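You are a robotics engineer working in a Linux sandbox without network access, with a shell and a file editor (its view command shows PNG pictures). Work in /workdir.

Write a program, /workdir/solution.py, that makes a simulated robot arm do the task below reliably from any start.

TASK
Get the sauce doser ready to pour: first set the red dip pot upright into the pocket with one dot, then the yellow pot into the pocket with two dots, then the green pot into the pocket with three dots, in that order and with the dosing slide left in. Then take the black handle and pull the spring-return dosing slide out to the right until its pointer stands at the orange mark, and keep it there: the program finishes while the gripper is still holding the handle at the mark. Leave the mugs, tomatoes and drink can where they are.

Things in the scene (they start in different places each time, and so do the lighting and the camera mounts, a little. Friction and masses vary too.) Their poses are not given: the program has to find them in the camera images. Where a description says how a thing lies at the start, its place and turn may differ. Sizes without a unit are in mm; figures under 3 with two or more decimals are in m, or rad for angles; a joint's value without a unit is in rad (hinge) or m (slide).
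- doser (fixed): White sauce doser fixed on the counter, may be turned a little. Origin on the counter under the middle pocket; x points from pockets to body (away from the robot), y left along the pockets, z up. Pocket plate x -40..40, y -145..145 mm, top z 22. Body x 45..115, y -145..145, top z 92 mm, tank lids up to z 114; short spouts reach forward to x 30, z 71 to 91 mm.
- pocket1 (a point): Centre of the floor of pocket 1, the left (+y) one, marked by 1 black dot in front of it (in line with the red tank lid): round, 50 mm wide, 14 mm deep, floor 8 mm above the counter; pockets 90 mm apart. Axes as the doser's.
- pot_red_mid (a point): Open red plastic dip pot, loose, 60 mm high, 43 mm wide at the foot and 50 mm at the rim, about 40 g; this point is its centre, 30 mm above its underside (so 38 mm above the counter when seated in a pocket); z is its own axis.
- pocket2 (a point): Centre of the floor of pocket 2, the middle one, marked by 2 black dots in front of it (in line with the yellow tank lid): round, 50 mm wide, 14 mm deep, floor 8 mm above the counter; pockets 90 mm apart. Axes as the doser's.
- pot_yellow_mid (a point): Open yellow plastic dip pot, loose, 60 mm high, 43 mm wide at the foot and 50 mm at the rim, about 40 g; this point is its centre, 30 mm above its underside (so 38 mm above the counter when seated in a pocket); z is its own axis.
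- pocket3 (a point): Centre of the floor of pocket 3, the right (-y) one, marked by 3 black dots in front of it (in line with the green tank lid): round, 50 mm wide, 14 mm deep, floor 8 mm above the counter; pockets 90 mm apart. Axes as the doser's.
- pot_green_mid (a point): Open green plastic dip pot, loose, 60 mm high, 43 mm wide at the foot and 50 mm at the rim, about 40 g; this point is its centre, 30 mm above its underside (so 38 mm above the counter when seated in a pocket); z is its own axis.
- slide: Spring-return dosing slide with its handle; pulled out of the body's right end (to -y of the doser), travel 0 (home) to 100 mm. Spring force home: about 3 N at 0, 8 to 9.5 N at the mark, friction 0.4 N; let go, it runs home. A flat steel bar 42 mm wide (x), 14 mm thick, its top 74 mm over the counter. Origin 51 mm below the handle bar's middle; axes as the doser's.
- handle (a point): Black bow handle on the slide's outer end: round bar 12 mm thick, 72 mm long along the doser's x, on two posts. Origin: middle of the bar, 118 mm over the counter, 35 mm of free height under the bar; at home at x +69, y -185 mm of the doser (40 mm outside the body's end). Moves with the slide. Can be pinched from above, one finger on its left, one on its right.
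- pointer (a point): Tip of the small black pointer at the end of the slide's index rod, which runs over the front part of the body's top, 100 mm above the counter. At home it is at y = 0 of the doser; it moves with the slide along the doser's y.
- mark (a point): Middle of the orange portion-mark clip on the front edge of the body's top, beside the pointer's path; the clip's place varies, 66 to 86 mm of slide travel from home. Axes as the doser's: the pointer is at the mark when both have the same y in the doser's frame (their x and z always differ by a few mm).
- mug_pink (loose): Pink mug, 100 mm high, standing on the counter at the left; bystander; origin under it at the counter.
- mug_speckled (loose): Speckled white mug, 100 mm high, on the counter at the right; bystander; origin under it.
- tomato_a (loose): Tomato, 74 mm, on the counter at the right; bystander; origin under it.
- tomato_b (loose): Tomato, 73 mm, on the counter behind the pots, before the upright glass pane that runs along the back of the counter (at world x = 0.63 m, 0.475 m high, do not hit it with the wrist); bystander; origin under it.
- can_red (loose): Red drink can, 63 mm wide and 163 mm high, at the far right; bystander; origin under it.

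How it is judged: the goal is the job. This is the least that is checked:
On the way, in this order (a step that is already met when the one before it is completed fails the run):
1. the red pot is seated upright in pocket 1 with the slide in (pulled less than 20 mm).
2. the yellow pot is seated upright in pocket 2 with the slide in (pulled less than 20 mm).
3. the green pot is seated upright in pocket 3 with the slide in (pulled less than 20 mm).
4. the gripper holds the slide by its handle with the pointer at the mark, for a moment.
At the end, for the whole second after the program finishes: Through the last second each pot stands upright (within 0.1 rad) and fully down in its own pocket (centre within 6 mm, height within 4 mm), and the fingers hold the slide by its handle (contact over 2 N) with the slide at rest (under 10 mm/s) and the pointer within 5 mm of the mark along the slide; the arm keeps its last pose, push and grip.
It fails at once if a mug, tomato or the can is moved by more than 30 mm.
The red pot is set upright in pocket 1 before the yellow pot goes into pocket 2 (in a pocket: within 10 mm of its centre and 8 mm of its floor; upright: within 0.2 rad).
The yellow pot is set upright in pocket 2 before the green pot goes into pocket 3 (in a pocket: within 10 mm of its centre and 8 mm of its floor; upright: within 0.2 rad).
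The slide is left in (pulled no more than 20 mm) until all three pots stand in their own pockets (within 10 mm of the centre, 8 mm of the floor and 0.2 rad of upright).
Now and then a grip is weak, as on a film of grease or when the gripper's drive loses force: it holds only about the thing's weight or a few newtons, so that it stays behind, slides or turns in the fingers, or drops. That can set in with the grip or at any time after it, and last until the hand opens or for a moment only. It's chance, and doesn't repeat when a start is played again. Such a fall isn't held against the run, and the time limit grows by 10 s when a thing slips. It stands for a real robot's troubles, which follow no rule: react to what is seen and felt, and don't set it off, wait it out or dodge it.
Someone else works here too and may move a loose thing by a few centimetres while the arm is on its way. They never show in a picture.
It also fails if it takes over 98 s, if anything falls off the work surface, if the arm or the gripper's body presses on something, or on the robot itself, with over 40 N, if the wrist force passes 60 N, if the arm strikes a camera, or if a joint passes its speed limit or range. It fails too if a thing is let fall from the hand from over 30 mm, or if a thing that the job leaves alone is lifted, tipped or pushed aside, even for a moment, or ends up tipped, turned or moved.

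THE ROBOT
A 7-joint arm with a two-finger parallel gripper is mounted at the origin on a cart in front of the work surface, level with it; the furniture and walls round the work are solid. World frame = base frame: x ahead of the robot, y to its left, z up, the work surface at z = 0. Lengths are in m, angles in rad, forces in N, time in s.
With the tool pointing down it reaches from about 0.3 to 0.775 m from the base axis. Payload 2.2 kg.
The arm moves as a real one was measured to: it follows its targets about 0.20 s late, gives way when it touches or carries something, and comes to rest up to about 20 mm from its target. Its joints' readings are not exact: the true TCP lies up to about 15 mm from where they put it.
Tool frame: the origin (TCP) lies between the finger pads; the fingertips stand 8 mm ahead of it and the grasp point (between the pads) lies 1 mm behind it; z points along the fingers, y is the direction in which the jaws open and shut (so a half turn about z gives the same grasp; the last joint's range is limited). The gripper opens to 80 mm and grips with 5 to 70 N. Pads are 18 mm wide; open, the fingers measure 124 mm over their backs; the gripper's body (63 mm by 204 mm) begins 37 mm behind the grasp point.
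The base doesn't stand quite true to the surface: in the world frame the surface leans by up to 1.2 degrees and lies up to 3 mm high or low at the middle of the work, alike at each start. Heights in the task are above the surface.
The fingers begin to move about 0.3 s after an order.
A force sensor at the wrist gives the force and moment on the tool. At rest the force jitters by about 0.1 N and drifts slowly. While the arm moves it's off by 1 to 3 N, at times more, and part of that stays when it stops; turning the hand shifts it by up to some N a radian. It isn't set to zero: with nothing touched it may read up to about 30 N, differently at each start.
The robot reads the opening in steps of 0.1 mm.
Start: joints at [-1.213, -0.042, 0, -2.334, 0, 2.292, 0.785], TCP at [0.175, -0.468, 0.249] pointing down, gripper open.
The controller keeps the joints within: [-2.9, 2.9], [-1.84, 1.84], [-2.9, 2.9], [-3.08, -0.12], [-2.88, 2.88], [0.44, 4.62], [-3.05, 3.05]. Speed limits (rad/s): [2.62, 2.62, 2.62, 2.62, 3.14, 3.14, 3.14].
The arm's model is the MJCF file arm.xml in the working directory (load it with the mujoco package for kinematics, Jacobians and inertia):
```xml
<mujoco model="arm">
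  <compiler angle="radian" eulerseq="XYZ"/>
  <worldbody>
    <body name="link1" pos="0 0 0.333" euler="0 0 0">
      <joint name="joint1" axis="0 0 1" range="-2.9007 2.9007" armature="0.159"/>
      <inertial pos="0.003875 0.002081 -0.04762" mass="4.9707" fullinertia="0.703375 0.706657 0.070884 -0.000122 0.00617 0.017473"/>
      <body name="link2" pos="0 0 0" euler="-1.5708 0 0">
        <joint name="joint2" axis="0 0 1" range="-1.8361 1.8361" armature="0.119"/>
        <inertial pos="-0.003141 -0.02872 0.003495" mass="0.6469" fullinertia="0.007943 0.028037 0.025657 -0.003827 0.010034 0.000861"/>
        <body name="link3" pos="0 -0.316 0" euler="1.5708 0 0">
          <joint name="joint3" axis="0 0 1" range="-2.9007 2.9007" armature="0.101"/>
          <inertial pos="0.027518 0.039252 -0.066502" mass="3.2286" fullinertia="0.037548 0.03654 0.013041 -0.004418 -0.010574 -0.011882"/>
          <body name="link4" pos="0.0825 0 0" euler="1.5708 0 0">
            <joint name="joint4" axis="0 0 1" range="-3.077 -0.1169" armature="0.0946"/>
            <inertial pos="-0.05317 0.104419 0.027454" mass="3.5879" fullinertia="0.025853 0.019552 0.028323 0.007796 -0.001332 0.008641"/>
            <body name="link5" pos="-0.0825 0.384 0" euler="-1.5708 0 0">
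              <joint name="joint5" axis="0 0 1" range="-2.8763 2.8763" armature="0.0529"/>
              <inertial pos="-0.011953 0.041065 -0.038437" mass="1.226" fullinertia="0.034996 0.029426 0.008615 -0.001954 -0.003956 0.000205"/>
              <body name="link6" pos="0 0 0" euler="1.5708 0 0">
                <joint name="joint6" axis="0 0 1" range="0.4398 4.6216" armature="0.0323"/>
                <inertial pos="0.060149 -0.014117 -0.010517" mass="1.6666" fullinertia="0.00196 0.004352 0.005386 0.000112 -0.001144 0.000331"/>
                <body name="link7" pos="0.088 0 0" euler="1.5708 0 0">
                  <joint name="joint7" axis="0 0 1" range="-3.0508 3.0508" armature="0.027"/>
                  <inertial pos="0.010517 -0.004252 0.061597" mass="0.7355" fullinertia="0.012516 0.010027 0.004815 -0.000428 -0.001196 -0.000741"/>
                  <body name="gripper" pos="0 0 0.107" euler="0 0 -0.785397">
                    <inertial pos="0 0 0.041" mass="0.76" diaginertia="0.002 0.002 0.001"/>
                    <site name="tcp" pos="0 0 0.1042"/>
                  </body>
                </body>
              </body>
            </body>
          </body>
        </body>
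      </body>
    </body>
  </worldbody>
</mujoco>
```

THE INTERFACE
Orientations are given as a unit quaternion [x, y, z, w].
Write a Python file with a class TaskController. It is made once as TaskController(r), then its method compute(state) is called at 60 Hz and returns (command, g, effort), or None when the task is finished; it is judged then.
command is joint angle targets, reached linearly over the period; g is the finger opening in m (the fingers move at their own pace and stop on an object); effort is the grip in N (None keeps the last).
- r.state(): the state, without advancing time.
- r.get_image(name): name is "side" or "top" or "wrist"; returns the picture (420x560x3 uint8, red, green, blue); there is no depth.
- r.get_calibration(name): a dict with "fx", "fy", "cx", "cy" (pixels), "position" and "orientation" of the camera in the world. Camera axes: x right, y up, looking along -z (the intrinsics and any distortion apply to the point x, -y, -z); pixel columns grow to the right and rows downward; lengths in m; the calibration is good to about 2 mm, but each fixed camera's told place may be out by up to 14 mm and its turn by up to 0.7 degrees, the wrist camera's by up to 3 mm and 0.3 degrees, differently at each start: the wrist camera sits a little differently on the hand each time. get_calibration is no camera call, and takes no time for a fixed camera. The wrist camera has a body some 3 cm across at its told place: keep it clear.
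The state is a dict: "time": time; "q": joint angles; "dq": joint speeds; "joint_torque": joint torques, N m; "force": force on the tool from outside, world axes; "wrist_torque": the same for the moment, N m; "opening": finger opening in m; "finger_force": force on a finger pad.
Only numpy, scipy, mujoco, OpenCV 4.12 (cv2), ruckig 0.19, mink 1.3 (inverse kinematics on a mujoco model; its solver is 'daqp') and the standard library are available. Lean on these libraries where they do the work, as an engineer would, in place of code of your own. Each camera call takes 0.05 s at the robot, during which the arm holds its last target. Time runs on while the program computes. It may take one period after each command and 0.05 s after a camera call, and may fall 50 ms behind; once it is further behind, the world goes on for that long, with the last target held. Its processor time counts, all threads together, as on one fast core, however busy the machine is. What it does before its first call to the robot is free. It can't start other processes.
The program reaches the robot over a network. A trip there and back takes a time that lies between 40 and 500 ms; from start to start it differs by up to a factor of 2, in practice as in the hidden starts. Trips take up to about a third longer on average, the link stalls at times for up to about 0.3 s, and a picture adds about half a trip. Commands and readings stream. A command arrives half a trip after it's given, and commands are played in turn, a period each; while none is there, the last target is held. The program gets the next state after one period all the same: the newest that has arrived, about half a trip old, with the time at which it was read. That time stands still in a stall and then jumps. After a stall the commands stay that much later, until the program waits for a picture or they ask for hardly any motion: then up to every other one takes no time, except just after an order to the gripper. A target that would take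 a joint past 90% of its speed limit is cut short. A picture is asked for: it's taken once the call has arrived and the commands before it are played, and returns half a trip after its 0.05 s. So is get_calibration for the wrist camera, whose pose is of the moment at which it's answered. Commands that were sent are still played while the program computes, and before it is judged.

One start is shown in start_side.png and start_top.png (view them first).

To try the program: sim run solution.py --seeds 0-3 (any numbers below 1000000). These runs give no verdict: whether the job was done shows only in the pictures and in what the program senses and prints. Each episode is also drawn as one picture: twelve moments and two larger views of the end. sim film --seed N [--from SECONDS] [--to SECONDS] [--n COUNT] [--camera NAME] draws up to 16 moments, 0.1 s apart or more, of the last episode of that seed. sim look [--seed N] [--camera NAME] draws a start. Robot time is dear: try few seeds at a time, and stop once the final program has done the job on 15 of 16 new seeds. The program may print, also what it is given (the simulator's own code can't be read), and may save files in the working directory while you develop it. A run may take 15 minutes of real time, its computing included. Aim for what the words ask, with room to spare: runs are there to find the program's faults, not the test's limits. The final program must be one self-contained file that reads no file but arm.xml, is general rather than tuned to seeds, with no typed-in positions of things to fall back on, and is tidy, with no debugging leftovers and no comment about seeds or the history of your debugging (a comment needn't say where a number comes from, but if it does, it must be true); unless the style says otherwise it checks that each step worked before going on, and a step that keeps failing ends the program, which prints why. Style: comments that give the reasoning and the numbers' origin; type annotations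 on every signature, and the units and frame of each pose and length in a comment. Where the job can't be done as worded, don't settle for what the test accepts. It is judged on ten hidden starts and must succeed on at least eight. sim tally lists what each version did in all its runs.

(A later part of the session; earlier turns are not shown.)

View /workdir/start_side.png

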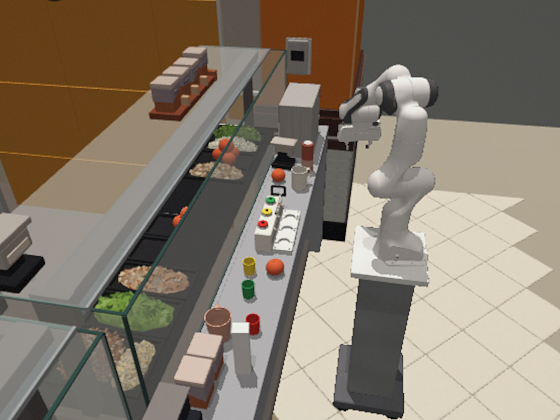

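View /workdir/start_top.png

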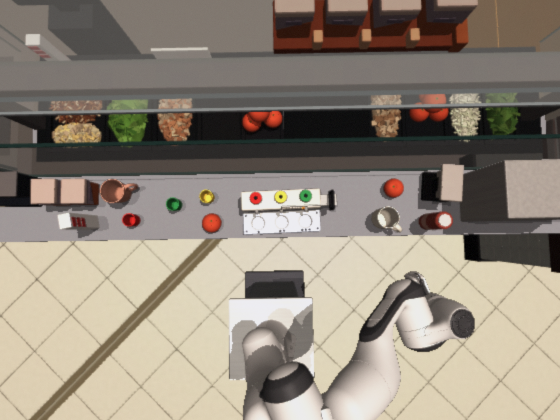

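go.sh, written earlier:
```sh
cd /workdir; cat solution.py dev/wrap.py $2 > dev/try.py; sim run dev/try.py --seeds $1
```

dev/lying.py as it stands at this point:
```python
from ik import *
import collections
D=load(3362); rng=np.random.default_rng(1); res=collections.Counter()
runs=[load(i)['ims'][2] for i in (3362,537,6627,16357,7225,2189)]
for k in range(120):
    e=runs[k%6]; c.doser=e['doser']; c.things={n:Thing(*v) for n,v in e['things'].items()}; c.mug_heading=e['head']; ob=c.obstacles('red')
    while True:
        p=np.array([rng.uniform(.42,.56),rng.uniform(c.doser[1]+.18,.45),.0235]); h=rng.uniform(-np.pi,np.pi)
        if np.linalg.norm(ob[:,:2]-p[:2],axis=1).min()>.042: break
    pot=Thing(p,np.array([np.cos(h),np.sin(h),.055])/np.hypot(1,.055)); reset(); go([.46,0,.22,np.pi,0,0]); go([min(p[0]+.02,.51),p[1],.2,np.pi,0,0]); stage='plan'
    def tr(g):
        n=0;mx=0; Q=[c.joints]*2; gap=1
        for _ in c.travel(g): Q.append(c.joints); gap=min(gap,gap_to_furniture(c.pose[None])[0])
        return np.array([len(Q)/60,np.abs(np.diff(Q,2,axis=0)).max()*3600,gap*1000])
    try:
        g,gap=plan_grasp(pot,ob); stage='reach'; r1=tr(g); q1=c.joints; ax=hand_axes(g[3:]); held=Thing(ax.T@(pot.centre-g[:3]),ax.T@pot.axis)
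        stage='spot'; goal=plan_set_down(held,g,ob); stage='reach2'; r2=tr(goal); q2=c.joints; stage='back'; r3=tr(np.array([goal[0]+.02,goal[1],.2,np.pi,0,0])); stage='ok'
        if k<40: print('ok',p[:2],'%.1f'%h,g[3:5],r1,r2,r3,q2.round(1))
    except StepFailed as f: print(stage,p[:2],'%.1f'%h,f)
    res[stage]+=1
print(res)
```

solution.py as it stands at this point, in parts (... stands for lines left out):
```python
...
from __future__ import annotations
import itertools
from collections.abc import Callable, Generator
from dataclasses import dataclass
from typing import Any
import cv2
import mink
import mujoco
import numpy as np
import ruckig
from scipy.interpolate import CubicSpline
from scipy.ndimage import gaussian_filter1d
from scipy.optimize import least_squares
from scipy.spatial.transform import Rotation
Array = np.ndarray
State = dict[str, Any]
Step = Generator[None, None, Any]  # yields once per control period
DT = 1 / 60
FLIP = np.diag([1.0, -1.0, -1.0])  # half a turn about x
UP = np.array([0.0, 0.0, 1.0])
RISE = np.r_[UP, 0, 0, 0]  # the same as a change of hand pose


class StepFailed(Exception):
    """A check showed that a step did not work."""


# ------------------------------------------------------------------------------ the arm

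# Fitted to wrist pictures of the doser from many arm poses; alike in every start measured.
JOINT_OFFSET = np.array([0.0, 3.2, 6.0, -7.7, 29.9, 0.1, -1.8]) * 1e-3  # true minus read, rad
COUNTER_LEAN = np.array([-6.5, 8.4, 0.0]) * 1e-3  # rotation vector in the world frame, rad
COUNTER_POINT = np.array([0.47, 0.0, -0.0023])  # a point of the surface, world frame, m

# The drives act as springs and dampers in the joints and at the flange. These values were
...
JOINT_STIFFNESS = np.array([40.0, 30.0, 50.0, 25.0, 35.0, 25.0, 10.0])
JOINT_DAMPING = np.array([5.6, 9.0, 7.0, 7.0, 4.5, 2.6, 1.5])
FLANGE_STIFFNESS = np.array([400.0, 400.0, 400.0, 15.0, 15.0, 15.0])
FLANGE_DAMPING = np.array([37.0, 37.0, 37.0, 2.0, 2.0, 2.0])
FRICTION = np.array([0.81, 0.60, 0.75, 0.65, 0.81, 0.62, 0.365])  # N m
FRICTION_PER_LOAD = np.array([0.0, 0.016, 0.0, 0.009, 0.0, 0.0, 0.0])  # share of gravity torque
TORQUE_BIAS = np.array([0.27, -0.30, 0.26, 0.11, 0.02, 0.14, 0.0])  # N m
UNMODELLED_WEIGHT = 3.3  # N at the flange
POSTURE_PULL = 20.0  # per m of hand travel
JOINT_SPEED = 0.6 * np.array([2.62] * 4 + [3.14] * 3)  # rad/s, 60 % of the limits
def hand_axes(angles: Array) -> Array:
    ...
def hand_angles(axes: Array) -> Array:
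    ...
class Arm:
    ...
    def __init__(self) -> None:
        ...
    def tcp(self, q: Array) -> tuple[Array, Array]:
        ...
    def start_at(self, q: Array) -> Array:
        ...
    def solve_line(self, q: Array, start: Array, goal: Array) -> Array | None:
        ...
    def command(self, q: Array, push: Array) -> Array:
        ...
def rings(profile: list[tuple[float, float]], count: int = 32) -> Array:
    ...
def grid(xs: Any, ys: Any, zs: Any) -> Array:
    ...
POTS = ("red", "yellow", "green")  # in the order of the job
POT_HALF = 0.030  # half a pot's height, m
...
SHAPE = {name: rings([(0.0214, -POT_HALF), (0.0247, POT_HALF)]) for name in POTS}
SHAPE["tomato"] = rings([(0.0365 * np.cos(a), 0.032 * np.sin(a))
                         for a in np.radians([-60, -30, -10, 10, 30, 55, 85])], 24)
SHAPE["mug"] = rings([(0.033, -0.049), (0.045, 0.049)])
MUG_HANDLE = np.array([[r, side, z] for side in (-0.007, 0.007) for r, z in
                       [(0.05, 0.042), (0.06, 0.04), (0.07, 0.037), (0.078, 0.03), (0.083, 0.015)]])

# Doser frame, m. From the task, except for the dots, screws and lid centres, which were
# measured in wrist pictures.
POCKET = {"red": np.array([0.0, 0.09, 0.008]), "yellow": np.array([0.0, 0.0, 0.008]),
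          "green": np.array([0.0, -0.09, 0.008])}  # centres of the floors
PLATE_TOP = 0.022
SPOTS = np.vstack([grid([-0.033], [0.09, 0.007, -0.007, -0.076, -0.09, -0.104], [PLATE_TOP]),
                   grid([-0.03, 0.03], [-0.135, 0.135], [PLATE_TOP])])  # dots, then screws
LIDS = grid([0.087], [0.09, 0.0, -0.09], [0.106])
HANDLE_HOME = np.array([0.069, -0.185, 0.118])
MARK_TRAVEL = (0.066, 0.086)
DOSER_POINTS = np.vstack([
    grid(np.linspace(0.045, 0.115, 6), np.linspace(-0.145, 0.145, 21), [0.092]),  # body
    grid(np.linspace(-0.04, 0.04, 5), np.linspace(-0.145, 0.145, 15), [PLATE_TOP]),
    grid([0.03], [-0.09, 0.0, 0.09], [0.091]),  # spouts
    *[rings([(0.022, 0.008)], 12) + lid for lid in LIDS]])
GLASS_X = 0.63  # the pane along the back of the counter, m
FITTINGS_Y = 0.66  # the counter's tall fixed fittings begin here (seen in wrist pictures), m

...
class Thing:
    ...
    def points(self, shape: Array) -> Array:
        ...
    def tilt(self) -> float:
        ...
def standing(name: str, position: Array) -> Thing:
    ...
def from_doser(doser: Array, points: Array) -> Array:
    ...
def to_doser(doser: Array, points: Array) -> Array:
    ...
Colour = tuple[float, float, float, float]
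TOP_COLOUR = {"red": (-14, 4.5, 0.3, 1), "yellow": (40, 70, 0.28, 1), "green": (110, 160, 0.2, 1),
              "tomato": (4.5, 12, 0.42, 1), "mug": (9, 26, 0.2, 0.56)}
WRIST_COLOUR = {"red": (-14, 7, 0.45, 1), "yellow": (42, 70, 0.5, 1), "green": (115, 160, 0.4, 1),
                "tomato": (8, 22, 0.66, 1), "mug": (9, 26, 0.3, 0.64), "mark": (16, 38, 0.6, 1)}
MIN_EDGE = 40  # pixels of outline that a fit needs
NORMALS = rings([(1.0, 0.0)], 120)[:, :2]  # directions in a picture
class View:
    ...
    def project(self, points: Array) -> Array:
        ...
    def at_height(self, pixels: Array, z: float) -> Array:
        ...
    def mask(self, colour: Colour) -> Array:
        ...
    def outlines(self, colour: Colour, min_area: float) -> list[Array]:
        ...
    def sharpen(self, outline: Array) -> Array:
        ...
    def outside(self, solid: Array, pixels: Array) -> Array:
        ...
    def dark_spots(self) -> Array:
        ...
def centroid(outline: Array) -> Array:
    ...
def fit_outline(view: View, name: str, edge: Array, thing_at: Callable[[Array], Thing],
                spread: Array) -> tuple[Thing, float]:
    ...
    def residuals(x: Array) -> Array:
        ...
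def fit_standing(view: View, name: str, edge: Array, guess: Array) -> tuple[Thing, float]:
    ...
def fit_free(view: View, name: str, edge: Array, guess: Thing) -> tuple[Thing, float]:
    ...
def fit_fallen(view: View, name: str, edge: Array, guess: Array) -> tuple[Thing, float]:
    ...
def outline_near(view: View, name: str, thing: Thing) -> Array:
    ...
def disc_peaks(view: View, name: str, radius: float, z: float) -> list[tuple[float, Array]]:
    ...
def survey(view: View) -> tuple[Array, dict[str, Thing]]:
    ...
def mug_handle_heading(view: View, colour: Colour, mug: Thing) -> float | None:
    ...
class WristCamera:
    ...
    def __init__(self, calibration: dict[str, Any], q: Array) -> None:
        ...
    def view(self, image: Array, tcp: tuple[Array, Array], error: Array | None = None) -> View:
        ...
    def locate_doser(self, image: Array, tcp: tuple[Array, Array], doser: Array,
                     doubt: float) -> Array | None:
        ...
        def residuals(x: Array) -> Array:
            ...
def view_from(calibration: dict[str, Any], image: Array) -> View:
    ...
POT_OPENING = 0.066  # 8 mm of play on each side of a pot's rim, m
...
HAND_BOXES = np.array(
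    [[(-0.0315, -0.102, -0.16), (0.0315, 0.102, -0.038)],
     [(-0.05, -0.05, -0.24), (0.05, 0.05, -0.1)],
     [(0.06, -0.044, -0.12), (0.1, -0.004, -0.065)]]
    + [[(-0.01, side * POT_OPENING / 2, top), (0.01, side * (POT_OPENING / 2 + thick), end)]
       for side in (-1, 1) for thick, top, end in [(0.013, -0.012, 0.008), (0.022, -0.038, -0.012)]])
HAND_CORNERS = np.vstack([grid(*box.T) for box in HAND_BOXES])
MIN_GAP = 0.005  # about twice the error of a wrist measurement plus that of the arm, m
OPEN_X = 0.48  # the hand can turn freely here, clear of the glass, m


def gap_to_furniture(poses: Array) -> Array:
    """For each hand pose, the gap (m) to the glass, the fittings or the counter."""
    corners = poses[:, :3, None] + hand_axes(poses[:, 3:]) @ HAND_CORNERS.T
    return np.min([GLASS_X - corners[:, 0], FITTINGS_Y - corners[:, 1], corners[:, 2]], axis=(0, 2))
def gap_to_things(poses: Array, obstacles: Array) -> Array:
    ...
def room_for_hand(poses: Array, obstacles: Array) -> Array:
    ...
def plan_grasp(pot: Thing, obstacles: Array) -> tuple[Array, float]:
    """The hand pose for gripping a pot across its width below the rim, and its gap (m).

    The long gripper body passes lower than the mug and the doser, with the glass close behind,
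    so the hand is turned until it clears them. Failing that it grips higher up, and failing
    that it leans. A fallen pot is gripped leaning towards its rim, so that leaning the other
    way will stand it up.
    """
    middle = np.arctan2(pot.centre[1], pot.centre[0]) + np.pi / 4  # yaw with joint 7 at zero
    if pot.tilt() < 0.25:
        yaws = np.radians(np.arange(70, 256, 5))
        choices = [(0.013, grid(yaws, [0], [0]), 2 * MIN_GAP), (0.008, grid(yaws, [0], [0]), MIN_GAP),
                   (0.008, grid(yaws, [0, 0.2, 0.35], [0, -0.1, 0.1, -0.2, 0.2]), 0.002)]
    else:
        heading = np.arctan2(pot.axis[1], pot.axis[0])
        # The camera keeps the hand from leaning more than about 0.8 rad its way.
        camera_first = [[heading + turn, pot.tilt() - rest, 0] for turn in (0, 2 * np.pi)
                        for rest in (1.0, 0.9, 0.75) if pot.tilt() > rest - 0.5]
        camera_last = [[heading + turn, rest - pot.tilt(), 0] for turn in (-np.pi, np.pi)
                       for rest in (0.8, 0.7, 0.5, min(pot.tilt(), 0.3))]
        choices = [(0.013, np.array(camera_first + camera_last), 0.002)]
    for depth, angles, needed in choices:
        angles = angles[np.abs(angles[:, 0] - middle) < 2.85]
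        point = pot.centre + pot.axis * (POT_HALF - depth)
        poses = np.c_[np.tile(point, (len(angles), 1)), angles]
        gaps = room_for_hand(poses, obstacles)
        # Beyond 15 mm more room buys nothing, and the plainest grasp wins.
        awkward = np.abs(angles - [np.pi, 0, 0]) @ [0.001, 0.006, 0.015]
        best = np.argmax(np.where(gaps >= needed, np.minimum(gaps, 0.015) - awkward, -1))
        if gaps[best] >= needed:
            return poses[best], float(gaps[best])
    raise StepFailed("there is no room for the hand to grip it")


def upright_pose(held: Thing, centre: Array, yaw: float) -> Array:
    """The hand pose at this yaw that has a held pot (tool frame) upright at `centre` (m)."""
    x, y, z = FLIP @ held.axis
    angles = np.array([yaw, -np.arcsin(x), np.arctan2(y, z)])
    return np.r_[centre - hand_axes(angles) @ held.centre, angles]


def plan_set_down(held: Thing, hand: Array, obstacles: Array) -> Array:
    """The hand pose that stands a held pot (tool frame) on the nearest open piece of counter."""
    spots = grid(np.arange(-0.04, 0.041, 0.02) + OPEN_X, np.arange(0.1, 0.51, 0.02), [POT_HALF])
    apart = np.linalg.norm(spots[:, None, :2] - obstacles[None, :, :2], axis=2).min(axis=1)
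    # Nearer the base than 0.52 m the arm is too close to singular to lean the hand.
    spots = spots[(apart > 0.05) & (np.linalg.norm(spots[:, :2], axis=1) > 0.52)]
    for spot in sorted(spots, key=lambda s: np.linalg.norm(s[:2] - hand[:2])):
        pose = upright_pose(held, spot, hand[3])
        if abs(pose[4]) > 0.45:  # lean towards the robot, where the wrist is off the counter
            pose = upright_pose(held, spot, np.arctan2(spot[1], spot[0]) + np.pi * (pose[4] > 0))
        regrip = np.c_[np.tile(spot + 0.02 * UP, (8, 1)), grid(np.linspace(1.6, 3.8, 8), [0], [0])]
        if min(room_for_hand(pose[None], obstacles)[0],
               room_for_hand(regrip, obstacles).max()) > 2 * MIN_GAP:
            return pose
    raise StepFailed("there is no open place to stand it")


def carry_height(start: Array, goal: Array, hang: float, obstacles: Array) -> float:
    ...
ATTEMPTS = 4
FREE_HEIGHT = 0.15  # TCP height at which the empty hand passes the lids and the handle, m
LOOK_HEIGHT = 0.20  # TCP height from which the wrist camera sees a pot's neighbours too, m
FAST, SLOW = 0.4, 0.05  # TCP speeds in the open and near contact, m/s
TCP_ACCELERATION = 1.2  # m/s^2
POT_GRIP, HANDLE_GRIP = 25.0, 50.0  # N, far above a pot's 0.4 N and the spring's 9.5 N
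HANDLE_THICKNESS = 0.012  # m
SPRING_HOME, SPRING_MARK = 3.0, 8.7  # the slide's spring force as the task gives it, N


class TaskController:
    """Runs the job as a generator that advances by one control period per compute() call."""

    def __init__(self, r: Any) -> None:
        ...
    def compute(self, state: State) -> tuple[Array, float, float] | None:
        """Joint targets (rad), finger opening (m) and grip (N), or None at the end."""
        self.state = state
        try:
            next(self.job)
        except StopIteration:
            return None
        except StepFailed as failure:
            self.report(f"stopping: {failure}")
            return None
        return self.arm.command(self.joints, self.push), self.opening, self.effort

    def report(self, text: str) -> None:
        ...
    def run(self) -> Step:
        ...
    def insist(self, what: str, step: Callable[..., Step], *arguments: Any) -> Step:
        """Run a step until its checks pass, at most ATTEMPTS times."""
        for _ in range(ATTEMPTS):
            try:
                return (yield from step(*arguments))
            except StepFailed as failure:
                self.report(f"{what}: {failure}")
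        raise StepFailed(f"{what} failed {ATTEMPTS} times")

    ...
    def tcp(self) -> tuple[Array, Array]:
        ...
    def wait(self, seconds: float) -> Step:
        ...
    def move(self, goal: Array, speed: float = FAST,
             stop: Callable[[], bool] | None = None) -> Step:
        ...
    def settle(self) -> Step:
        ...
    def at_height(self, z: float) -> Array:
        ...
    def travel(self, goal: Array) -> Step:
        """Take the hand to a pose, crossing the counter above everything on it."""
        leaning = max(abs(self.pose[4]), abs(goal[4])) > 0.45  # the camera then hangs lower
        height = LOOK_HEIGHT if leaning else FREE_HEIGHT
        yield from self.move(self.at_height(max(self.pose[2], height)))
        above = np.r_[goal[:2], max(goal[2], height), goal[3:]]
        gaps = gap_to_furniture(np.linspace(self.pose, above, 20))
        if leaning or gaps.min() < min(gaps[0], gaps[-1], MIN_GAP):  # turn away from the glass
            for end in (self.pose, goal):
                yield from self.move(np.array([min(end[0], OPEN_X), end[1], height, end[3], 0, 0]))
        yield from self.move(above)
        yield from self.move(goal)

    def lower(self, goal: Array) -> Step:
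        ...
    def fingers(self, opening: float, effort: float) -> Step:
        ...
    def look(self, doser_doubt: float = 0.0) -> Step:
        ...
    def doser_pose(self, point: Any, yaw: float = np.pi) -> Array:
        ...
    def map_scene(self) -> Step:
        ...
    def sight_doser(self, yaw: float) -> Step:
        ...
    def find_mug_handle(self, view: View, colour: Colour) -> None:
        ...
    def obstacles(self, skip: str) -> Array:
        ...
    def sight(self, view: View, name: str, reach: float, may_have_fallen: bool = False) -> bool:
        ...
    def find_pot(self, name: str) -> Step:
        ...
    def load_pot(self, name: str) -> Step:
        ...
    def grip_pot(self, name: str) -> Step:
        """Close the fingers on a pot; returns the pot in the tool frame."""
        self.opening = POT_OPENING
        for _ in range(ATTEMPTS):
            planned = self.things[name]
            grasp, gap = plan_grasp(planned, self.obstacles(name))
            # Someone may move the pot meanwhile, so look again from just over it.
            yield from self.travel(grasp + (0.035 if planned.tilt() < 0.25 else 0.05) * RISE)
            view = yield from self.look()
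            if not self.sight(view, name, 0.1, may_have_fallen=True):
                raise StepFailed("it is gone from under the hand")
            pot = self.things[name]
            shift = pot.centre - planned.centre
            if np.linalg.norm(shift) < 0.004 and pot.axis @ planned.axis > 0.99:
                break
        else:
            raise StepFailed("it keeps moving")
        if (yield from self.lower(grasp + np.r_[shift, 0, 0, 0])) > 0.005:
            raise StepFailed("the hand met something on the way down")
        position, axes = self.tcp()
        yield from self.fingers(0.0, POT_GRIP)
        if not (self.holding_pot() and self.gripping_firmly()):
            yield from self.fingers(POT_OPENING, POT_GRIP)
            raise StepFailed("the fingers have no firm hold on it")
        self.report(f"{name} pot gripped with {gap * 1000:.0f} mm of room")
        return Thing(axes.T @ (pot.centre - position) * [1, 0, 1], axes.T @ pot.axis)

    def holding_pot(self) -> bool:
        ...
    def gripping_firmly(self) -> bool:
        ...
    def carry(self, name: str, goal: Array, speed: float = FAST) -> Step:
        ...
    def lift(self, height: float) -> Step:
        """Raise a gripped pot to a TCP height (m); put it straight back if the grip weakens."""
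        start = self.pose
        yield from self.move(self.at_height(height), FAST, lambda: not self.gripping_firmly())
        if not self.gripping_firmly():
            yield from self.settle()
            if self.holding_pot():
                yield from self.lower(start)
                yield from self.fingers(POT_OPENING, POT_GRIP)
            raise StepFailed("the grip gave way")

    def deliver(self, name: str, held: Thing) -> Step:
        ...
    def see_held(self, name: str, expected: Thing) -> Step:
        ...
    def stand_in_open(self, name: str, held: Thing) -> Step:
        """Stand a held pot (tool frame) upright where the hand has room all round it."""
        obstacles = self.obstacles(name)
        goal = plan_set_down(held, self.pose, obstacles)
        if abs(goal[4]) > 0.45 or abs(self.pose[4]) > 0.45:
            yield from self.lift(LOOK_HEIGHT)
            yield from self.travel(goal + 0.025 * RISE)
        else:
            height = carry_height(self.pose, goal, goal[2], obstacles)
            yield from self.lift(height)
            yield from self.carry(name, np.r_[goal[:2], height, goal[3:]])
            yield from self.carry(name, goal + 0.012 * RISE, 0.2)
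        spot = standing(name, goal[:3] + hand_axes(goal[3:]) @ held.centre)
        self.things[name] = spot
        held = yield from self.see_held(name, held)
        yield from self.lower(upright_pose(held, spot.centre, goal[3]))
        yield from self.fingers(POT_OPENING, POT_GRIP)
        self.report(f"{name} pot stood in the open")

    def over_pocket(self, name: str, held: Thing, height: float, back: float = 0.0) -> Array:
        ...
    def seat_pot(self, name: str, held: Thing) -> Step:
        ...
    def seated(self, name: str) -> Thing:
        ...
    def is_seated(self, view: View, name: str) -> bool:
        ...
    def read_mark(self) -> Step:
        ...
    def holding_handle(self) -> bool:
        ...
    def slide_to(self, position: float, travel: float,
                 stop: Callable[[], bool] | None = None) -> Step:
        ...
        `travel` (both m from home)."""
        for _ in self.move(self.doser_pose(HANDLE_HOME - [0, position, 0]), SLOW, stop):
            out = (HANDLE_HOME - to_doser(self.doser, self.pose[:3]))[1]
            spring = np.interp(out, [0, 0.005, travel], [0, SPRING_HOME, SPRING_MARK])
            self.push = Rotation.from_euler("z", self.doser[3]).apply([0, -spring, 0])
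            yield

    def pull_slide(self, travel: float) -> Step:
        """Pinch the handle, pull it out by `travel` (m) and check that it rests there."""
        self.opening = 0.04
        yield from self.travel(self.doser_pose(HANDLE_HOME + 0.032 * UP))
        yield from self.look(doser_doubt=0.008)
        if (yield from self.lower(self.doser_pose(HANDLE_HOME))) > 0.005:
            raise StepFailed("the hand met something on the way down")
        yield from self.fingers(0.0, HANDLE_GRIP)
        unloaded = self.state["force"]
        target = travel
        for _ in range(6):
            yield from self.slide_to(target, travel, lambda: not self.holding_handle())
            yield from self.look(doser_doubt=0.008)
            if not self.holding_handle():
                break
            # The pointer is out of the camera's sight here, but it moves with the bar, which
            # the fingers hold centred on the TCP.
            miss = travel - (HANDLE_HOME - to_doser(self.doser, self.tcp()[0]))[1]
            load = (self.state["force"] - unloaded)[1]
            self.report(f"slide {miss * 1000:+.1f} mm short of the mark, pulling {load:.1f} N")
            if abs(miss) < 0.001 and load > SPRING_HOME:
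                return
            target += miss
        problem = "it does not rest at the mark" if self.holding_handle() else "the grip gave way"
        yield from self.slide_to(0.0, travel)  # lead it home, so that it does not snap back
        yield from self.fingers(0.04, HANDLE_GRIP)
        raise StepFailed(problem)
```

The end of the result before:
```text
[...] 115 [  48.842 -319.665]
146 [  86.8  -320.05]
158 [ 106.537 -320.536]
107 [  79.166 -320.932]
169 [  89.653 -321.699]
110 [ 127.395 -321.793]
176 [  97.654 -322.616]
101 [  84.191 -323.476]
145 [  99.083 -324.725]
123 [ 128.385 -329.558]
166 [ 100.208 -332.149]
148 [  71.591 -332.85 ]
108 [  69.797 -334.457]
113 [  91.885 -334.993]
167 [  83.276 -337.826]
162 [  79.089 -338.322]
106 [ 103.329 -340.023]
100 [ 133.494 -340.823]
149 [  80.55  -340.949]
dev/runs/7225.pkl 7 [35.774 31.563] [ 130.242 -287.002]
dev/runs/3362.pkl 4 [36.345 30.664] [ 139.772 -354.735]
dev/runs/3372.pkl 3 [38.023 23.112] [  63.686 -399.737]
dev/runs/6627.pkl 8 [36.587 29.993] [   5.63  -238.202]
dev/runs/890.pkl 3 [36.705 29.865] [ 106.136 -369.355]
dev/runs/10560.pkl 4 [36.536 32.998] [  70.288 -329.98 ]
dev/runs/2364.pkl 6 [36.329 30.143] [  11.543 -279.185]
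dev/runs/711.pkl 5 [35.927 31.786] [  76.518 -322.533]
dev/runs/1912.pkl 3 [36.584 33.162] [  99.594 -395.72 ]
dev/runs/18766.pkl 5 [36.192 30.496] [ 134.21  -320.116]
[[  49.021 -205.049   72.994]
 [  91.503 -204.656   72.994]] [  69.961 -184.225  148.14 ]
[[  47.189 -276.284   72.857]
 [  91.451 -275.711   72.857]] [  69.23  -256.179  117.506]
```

```bash
cd /workdir; python - <<'E'
s=open('solution.py').read()
s=s.replace('''# ------------------------------------------------------------------------------ the arm
''','''class CannotBeDone(Exception):
    """Going on would disturb something that must be left alone, so no retry is made."""


# ------------------------------------------------------------------------------ the arm
''')
s=s.replace("        except StepFailed as failure:\n            self.report(f\"stopping","        except (StepFailed, CannotBeDone) as failure:\n            self.report(f\"stopping")
s=s.replace("MARK_TRAVEL = (0.066, 0.086)\n","MARK_TRAVEL = (0.066, 0.086)\nSLIDE_END, SLIDE_HALF_WIDTH = -0.205, 0.021  # the steel bar: y of its end at home, and half its x\n")
s=s.replace("except for the dots, screws and lid centres, which were\n# measured in wrist pictures.","except for the dots, screws, lid centres and the slide's end,\n# which were measured in wrist pictures.")
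s=s.replace("SPRING_HOME, SPRING_MARK =","""JAM_FORCE = 14.0  # N: the spring's 9.5, its friction, and the 3 that the sensor may be off
# A tomato is about 63 mm high and the slide's underside is at 60 mm, so the slide would push
# one whose centre comes closer to it than this, m.
TOMATO_TOP_RADIUS = 0.0
SPRING_HOME, SPRING_MARK =""")
a=s.index("    def pull_slide(")
s=s[:a]+'''    def check_slide_path(self, view: View, travel: float) -> None:
        """Refuse to go on if pulling the slide out by `travel` (m) would push the tomato."""
        for outline in view.outlines(WRIST_COLOUR["tomato"], 1500):
            edge = view.sharpen(outline)
            if len(edge) < MIN_EDGE:
                continue
            tomato, share = fit_standing(view, "tomato", edge, view.at_height(centroid(outline), 0.03))
            x, y, _ = to_doser(self.doser, tomato.centre)
            beside = max(abs(x - HANDLE_HOME[0]) - SLIDE_HALF_WIDTH, 0)
            beyond = max(SLIDE_END - travel - y, 0)
            print("TOMATO", x, y, beside, beyond, share)
            if share > 0.3 and y < SLIDE_END and np.hypot(beside, beyond) < TOMATO_TOP_RADIUS:
                raise CannotBeDone("a tomato stands in the slide's path, and must not be moved")

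    def pull_slide(self, travel: float) -> Step:
        """Pinch the handle, pull it out by `travel` (m) and check that it rests there."""
        self.opening = 0.04
        yield from self.travel(self.doser_pose(HANDLE_HOME + 0.032 * UP))
        self.check_slide_path((yield from self.look(doser_doubt=0.008)), travel)
        if (yield from self.lower(self.doser_pose(HANDLE_HOME))) > 0.005:
            raise StepFailed("the hand met something on the way down")
        unloaded = self.state["force"]
        yield from self.fingers(0.0, HANDLE_GRIP)

        def pull() -> float:
            return float((self.state["force"] - unloaded)[1])  # N

        target, jammed = travel, False
        for _ in range(6):
            yield from self.slide_to(target, travel,
                                     lambda: pull() > JAM_FORCE or not self.holding_handle())
            yield from self.look(doser_doubt=0.008)
            jammed = pull() > JAM_FORCE - 1
            if jammed or not self.holding_handle():
                break
            # The pointer is out of the camera's sight here, but it moves with the bar, which
            # the fingers hold centred on the TCP.
            miss = travel - (HANDLE_HOME - to_doser(self.doser, self.tcp()[0]))[1]
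            self.report(f"slide {miss * 1000:+.1f} mm short of the mark, pulling {pull():.1f} N")
            if abs(miss) < 0.001 and pull() > SPRING_HOME:
                self.report("done: holding the slide at the mark")
                return
            target = (HANDLE_HOME - to_doser(self.doser, self.pose[:3]))[1] + miss
        problem = "it does not rest at the mark" if self.holding_handle() else "the grip gave way"
        yield from self.slide_to(0.0, travel)  # lead it home, so that it does not snap back
        yield from self.fingers(0.04, HANDLE_GRIP)
        if jammed:
            raise CannotBeDone("something blocks the slide")
        raise StepFailed(problem)
'''
a=s.index("        # The camera keeps the hand from leaning"); b=s.index("    for depth, angles, needed")
s=s[:a]+'''        # Lean the hand towards the rim by enough that the pot can be set down within
        # SELF_RIGHTING of upright, with the camera over either the rim or the foot.
        leans = np.array([0.0, 0.15, 0.3, 0.45, 0.6, 0.75])
        back, forth = (leans[pot.tilt() - leans < abs(end) + SELF_RIGHTING] for end in LEAN_RANGE)
        angles = np.vstack([grid([heading, heading + 2 * np.pi], back, [0]),
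                            grid([heading - np.pi, heading + np.pi], -forth, [0])])
        choices = [(0.015, angles, 0.002)]
'''+s[b:]
s=s.replace('''that it leans. A fallen pot is gripped leaning towards its rim, so that leaning the other
    way will stand it up.''','''that it leans. A fallen pot is gripped from above, so that leaning the hand will stand it up.''')
s=s.replace("OPEN_X = 0.48 ","""# Pitches at which the wrist, and on the other side the camera, still clear the counter, rad.
LEAN_RANGE = (-1.05, 0.8)
SELF_RIGHTING = 0.48  # rad; let go so tilted, a pot rocks upright (it tips at atan(21.5 / 30))
OPEN_X = 0.48 """)
a=s.index("def plan_set_down("); b=s.index("        regrip = np.c_")
s=s[:a]+'''def set_down_pose(held: Thing, spot: Array, yaw: float) -> Array:
    """The hand pose at this yaw that rests a held pot (tool frame) on the counter at spot[:2]
    (m), as nearly upright as the hand can lean."""
    angles = upright_pose(held, spot, yaw)[3:]
    angles[1] = np.clip(angles[1], *LEAN_RANGE)
    axes = hand_axes(angles)
    foot = axes @ (held.centre - POT_HALF * held.axis)
    lowest = (held.points(SHAPE[POTS[0]]) @ axes[2]).min()
    return np.r_[spot[:2] - foot[:2], -lowest, angles]


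def plan_set_down(held: Thing, hand: Array, obstacles: Array) -> tuple[Array, float]:
    """The nearest open spot (m) for standing a held pot (tool frame), and the yaw to do it at."""
    spots = grid(np.arange(-0.04, 0.041, 0.02) + OPEN_X, np.arange(0.1, 0.51, 0.02), [POT_HALF])
    apart = np.linalg.norm(spots[:, None, :2] - obstacles[None, :, :2], axis=2).min(axis=1)
    # Near the base the arm is too close to singular to lean the hand, the more so if steeply.
    pitch = upright_pose(held, hand[:3], hand[3])[4]
    reach = 0.55 if abs(pitch) > STEEP else 0.52
    spots = spots[(apart > 0.05) & (np.linalg.norm(spots[:, :2], axis=1) > reach)]
    for spot in sorted(spots, key=lambda s: np.linalg.norm(s[:2] - hand[:2])):
        # A steep lean goes towards the robot, where the wrist is off the counter.
        yaw = np.arctan2(spot[1], spot[0]) + np.pi * (pitch > 0) if abs(pitch) > STEEP else hand[3]
        pose = set_down_pose(held, spot, yaw)
'''+s[b:]
s=s.replace('''        if min(room_for_hand(pose[None], obstacles)[0],
               room_for_hand(regrip, obstacles).max()) > 2 * MIN_GAP:
            return pose''','''        if (room_for_hand(pose[None], obstacles)[0] > MIN_GAP
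                and room_for_hand(regrip, obstacles).max() > 3 * MIN_GAP):
            return spot, float(yaw)''')
s=s.replace("SELF_RIGHTING = 0.48 ","STEEP = 0.45  # rad; beyond this pitch the camera or the body hangs about as low as the fingers\nSELF_RIGHTING = 0.48 ")
s=s.replace("max(abs(self.pose[4]), abs(goal[4])) > 0.45  # the camera then hangs lower","max(abs(self.pose[4]), abs(goal[4])) > STEEP")
a=s.index("        goal = plan_set_down("); b=s.index("        yield from self.fingers(POT_OPENING, POT_GRIP)\n        self.report(f\"{name} pot stood")
s=s[:a]+'''        spot, yaw = plan_set_down(held, self.pose, obstacles)
        goal = set_down_pose(held, spot, yaw)
        if max(abs(self.pose[4]), abs(goal[4])) > STEEP:
            yield from self.lift(LOOK_HEIGHT)
            yield from self.travel(goal + 0.02 * RISE)
        else:
            height = carry_height(self.pose, goal, goal[2], obstacles)
            yield from self.lift(height)
            yield from self.carry(name, np.r_[goal[:2], height, goal[3:]])
            yield from self.carry(name, goal + 0.012 * RISE, 0.2)
        self.things[name] = standing(name, spot)
        held = yield from self.see_held(name, held)
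        yield from self.lower(set_down_pose(held, spot, yaw))
'''+s[b:]
s=s.replace("        self.report(f\"{name} pot stood in the open\")","        yield from self.move(self.pose + 0.03 * RISE, SLOW if abs(goal[4]) > STEEP else FAST)\n        self.report(f\"{name} pot stood in the open\")")
open('solution.py','w').write(s)
E
sed -i "s/goal=plan_set_down(held,g,ob)/goal=set_down_pose(held,*plan_set_down(held,g,ob))/; s/except StepFailed as f: print(stage,p\[:2\],'%.1f'%h,f)/except StepFailed as f: stage!='plan' and print(stage,p[:2],'%.1f'%h,f)/" dev/lying.py; python dev/lying.py; bash dev/go.sh 128,121,127 | grep -v 'is seated'
```

```text
ok [0.424 0.37 ] 0.2 [0.24 0.  ] [ 2.783  5.414 16.324] [ 3.933  5.484 16.33 ] [ 4.     5.485 37.169] [ 0.7  0.9 -0.  -2.3 -0.   4.2  0.8]
ok [0.483 0.103] -0.6 [-0.609  0.   ] [ 3.283  5.387 16.324] [ 4.517 19.277 16.33 ] [ 4.9   12.558 20.899] [ 0.4  0.9 -0.1 -2.3 -0.   4.3  0.9]
ok [0.459 0.211] 3.0 [3.021 0.6  ] [ 2.7    7.714 12.075] [ 6.15   7.1   12.081] [ 4.467  5.468 32.203] [ 0.6  0.9  0.  -2.1  0.   3.9  0.7]
spot [0.529 0.306] 2.6 there is no open place to stand it
ok [0.426 0.297] -0.3 [ 2.886 -0.3  ] [ 1.45   5.325 13.726] [ 4.583  6.543 13.732] [ 3.267  5.411 23.367] [ 0.7  0.7 -0.1 -2.4 -0.   3.9 -2.3]
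ok [0.429 0.306] 2.2 [2.216 0.45 ] [ 2.083  5.826 12.771] [ 5.367  9.864 12.777] [ 4.017  5.488 32.685] [ 0.6  0.9  0.1 -2.3  0.   4.3  0.7]
spot [0.447 0.18 ] 2.2 there is no open place to stand it
ok [0.423 0.344] 2.6 [2.633 0.   ] [ 1.633  5.411 16.324] [ 4.683  8.775 16.33 ] [ 4.     5.487 37.169] [ 0.6  0.9  0.1 -2.3  0.   4.2  0.7]
ok [0.471 0.219] -0.8 [ 2.31 -0.3 ] [ 1.633  5.88  13.726] [ 4.75  13.035 13.732] [ 3.4    5.444 23.033] [ 0.5  0.7 -0.1 -2.4 -0.   3.9 -2.3]
ok [0.491 0.38 ] -1.3 [ 1.854 -0.3  ] [1.817 5.474 9.211] [ 5.133  6.251 13.732] [ 3.45   5.429 23.367] [ 0.7  0.8 -0.1 -2.2 -0.1  3.8 -2.3]
spot [0.446 0.271] -1.7 there is no open place to stand it
ok [0.448 0.445] 1.6 [1.623 0.   ] [ 2.083  5.435 16.324] [ 4.117  5.478 16.33 ] [ 3.917  5.481 37.169] [ 0.7  1.   0.1 -2.1  0.   4.1  0.7]
spot [0.525 0.242] -1.8 there is no open place to stand it
ok [0.505 0.387] 0.8 [0.819 0.   ] [2.467 5.436 9.178] [ 4.2    5.486 16.33 ] [ 4.483  5.486 37.169] [ 0.7  0.9  0.  -2.1  0.   4.1  0.8]
ok [0.483 0.198] -0.1 [-0.144  0.   ] [ 3.     5.391 16.324] [ 4.367 16.432 16.33 ] [ 4.9   14.252 20.899] [ 0.4  0.9 -0.1 -2.3 -0.   4.3  0.9]
spot [0.438 0.221] 0.4 there is no open place to stand it
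ok [0.474 0.353] 0.7 [ 3.802 -0.3  ] [ 1.65   5.479 13.726] [ 4.317  5.42  13.732] [ 3.4    5.439 23.367] [ 0.7  0.8 -0.  -2.2 -0.   3.8 -2.3]
ok [0.425 0.186] 1.1 [1.098 0.   ] [ 2.45   5.394 16.324] [ 4.067  5.661 16.33 ] [ 4.45   5.487 37.169] [ 0.6  0.9  0.  -2.3  0.   4.3  0.8]
ok [0.5   0.113] 2.8 [2.84 0.3 ] [ 1.767  6.118 13.726] [ 5.867 10.301 13.732] [ 4.9  24.01 32.98] [ 0.4  0.9 -0.  -2.4 -0.   4.3  0.8]
spot [0.442 0.306] -2.2 there is no open place to stand it
ok [0.437 0.182] -2.6 [3.73 0.  ] [ 1.667  5.439 16.324] [ 5.483  7.983 16.33 ] [ 4.9   16.555 20.899] [ 0.4  0.9 -0.1 -2.3 -0.   4.3  0.8]
spot [0.511 0.303] -2.9 there is no open place to stand it
ok [0.48  0.348] -2.2 [4.124 0.75 ] [ 3.583 12.336  3.72 ] [6.4   9.198 3.727] [ 4.233  5.439 32.309] [ 0.5  0.7  0.1 -2.3  0.1  3.8  0.7]
spot [0.45  0.278] -0.2 there is no open place to stand it
spot [0.439 0.221] -1.0 there is no open place to stand it
spot [0.427 0.176] -2.6 there is no open place to stand it
spot [0.493 0.255] 0.3 there is no open place to stand it
spot [0.509 0.219] 1.1 there is no open place to stand it
spot [0.457 0.271] 0.2 there is no open place to stand it
spot [0.432 0.193] -1.5 there is no open place to stand it
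spot [0.439 0.281] 0.2 there is no open place to stand it
spot [0.445 0.177] -2.7 there is no open place to stand it
spot [0.496 0.262] -1.8 there is no open place to stand it
spot [0.46  0.335] 2.1 there is no open place to stand it
reach [0.471 0.207] -2.4 the arm cannot reach there
spot [0.454 0.242] 2.9 there is no open place to stand it
Counter({'ok': 53, 'plan': 47, 'spot': 19, 'reach': 1})
seed 128: ran (48.81 s, 0.43 s of it while the program computed)
  peaks (forces smoothed over 0.04 s; joint_speed as a share of its limit): {'wrist_N': 15.85, 'joint_speed': 0.6}
  printed:
    id 4629 delay 0.2
     10.3 s  red pot gripped with 18 mm of room
     21.7 s  yellow pot gripped with 38 mm of room
     32.7 s  green pot gripped with 30 mm of room
     39.7 s  mark at 74.3 mm of travel
    TOMATO 0.08136338765688558 -0.27482550610856543 0 0 0.9812446306280243
     47.4 s  stopping: something blocks the slide
seed 121: ran (46.62 s, 0.47 s of it while the program computed)
  peaks (forces smoothed over 0.04 s; joint_speed as a share of its limit): {'wrist_N': 8.89, 'joint_speed': 0.6}; upsets: ['pot_red was moved 15 mm at 5.8 s']
  printed:
    id 8086 delay 0.19169999999999998
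      9.9 s  red pot gripped with 17 mm of room
     21.6 s  yellow pot gripped with 39 mm of room
     33.0 s  green pot gripped with 39 mm of room
     39.8 s  mark at 70.3 mm of travel
    TOMATO 0.11297376094234243 -0.2568055539997008 0.022973760942342426 0 0.7180094170592517
     44.7 s  slide +1.1 mm short of the mark, pulling 8.6 N
     45.2 s  slide +0.2 mm short of the mark, pulling 8.8 N
     45.2 s  done: holding the slide at the mark
seed 127: ran (49.91 s, 0.47 s of it while the program computed)
  peaks (forces smoothed over 0.04 s; joint_speed as a share of its limit): {'wrist_N': 9.23, 'joint_speed': 0.6}
  printed:
    id 6565 delay 0.20829999999999999
     10.2 s  red pot gripped with 39 mm of room
     22.7 s  yellow pot gripped with 8 mm of room
     35.0 s  green pot gripped with 39 mm of room
     42.6 s  mark at 74.5 mm of travel
    TOMATO 0.0465887889860661 -0.2965911327885701 0.0014112110139339017 0.017084337887452894 0.9578432639201446
     47.8 s  slide +1.5 mm short of the mark, pulling 9.0 N
     48.5 s  slide +0.1 mm short of the mark, pulling 9.1 N
     48.5 s  done: holding the slide at the mark
seed 121 drawn, picture: /workdir/pics/film_27_121.png
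seed 127 drawn, picture: /workdir/pics/film_27_127.png
seed 128 drawn, picture: /workdir/pics/film_27_128.png
3 run
```

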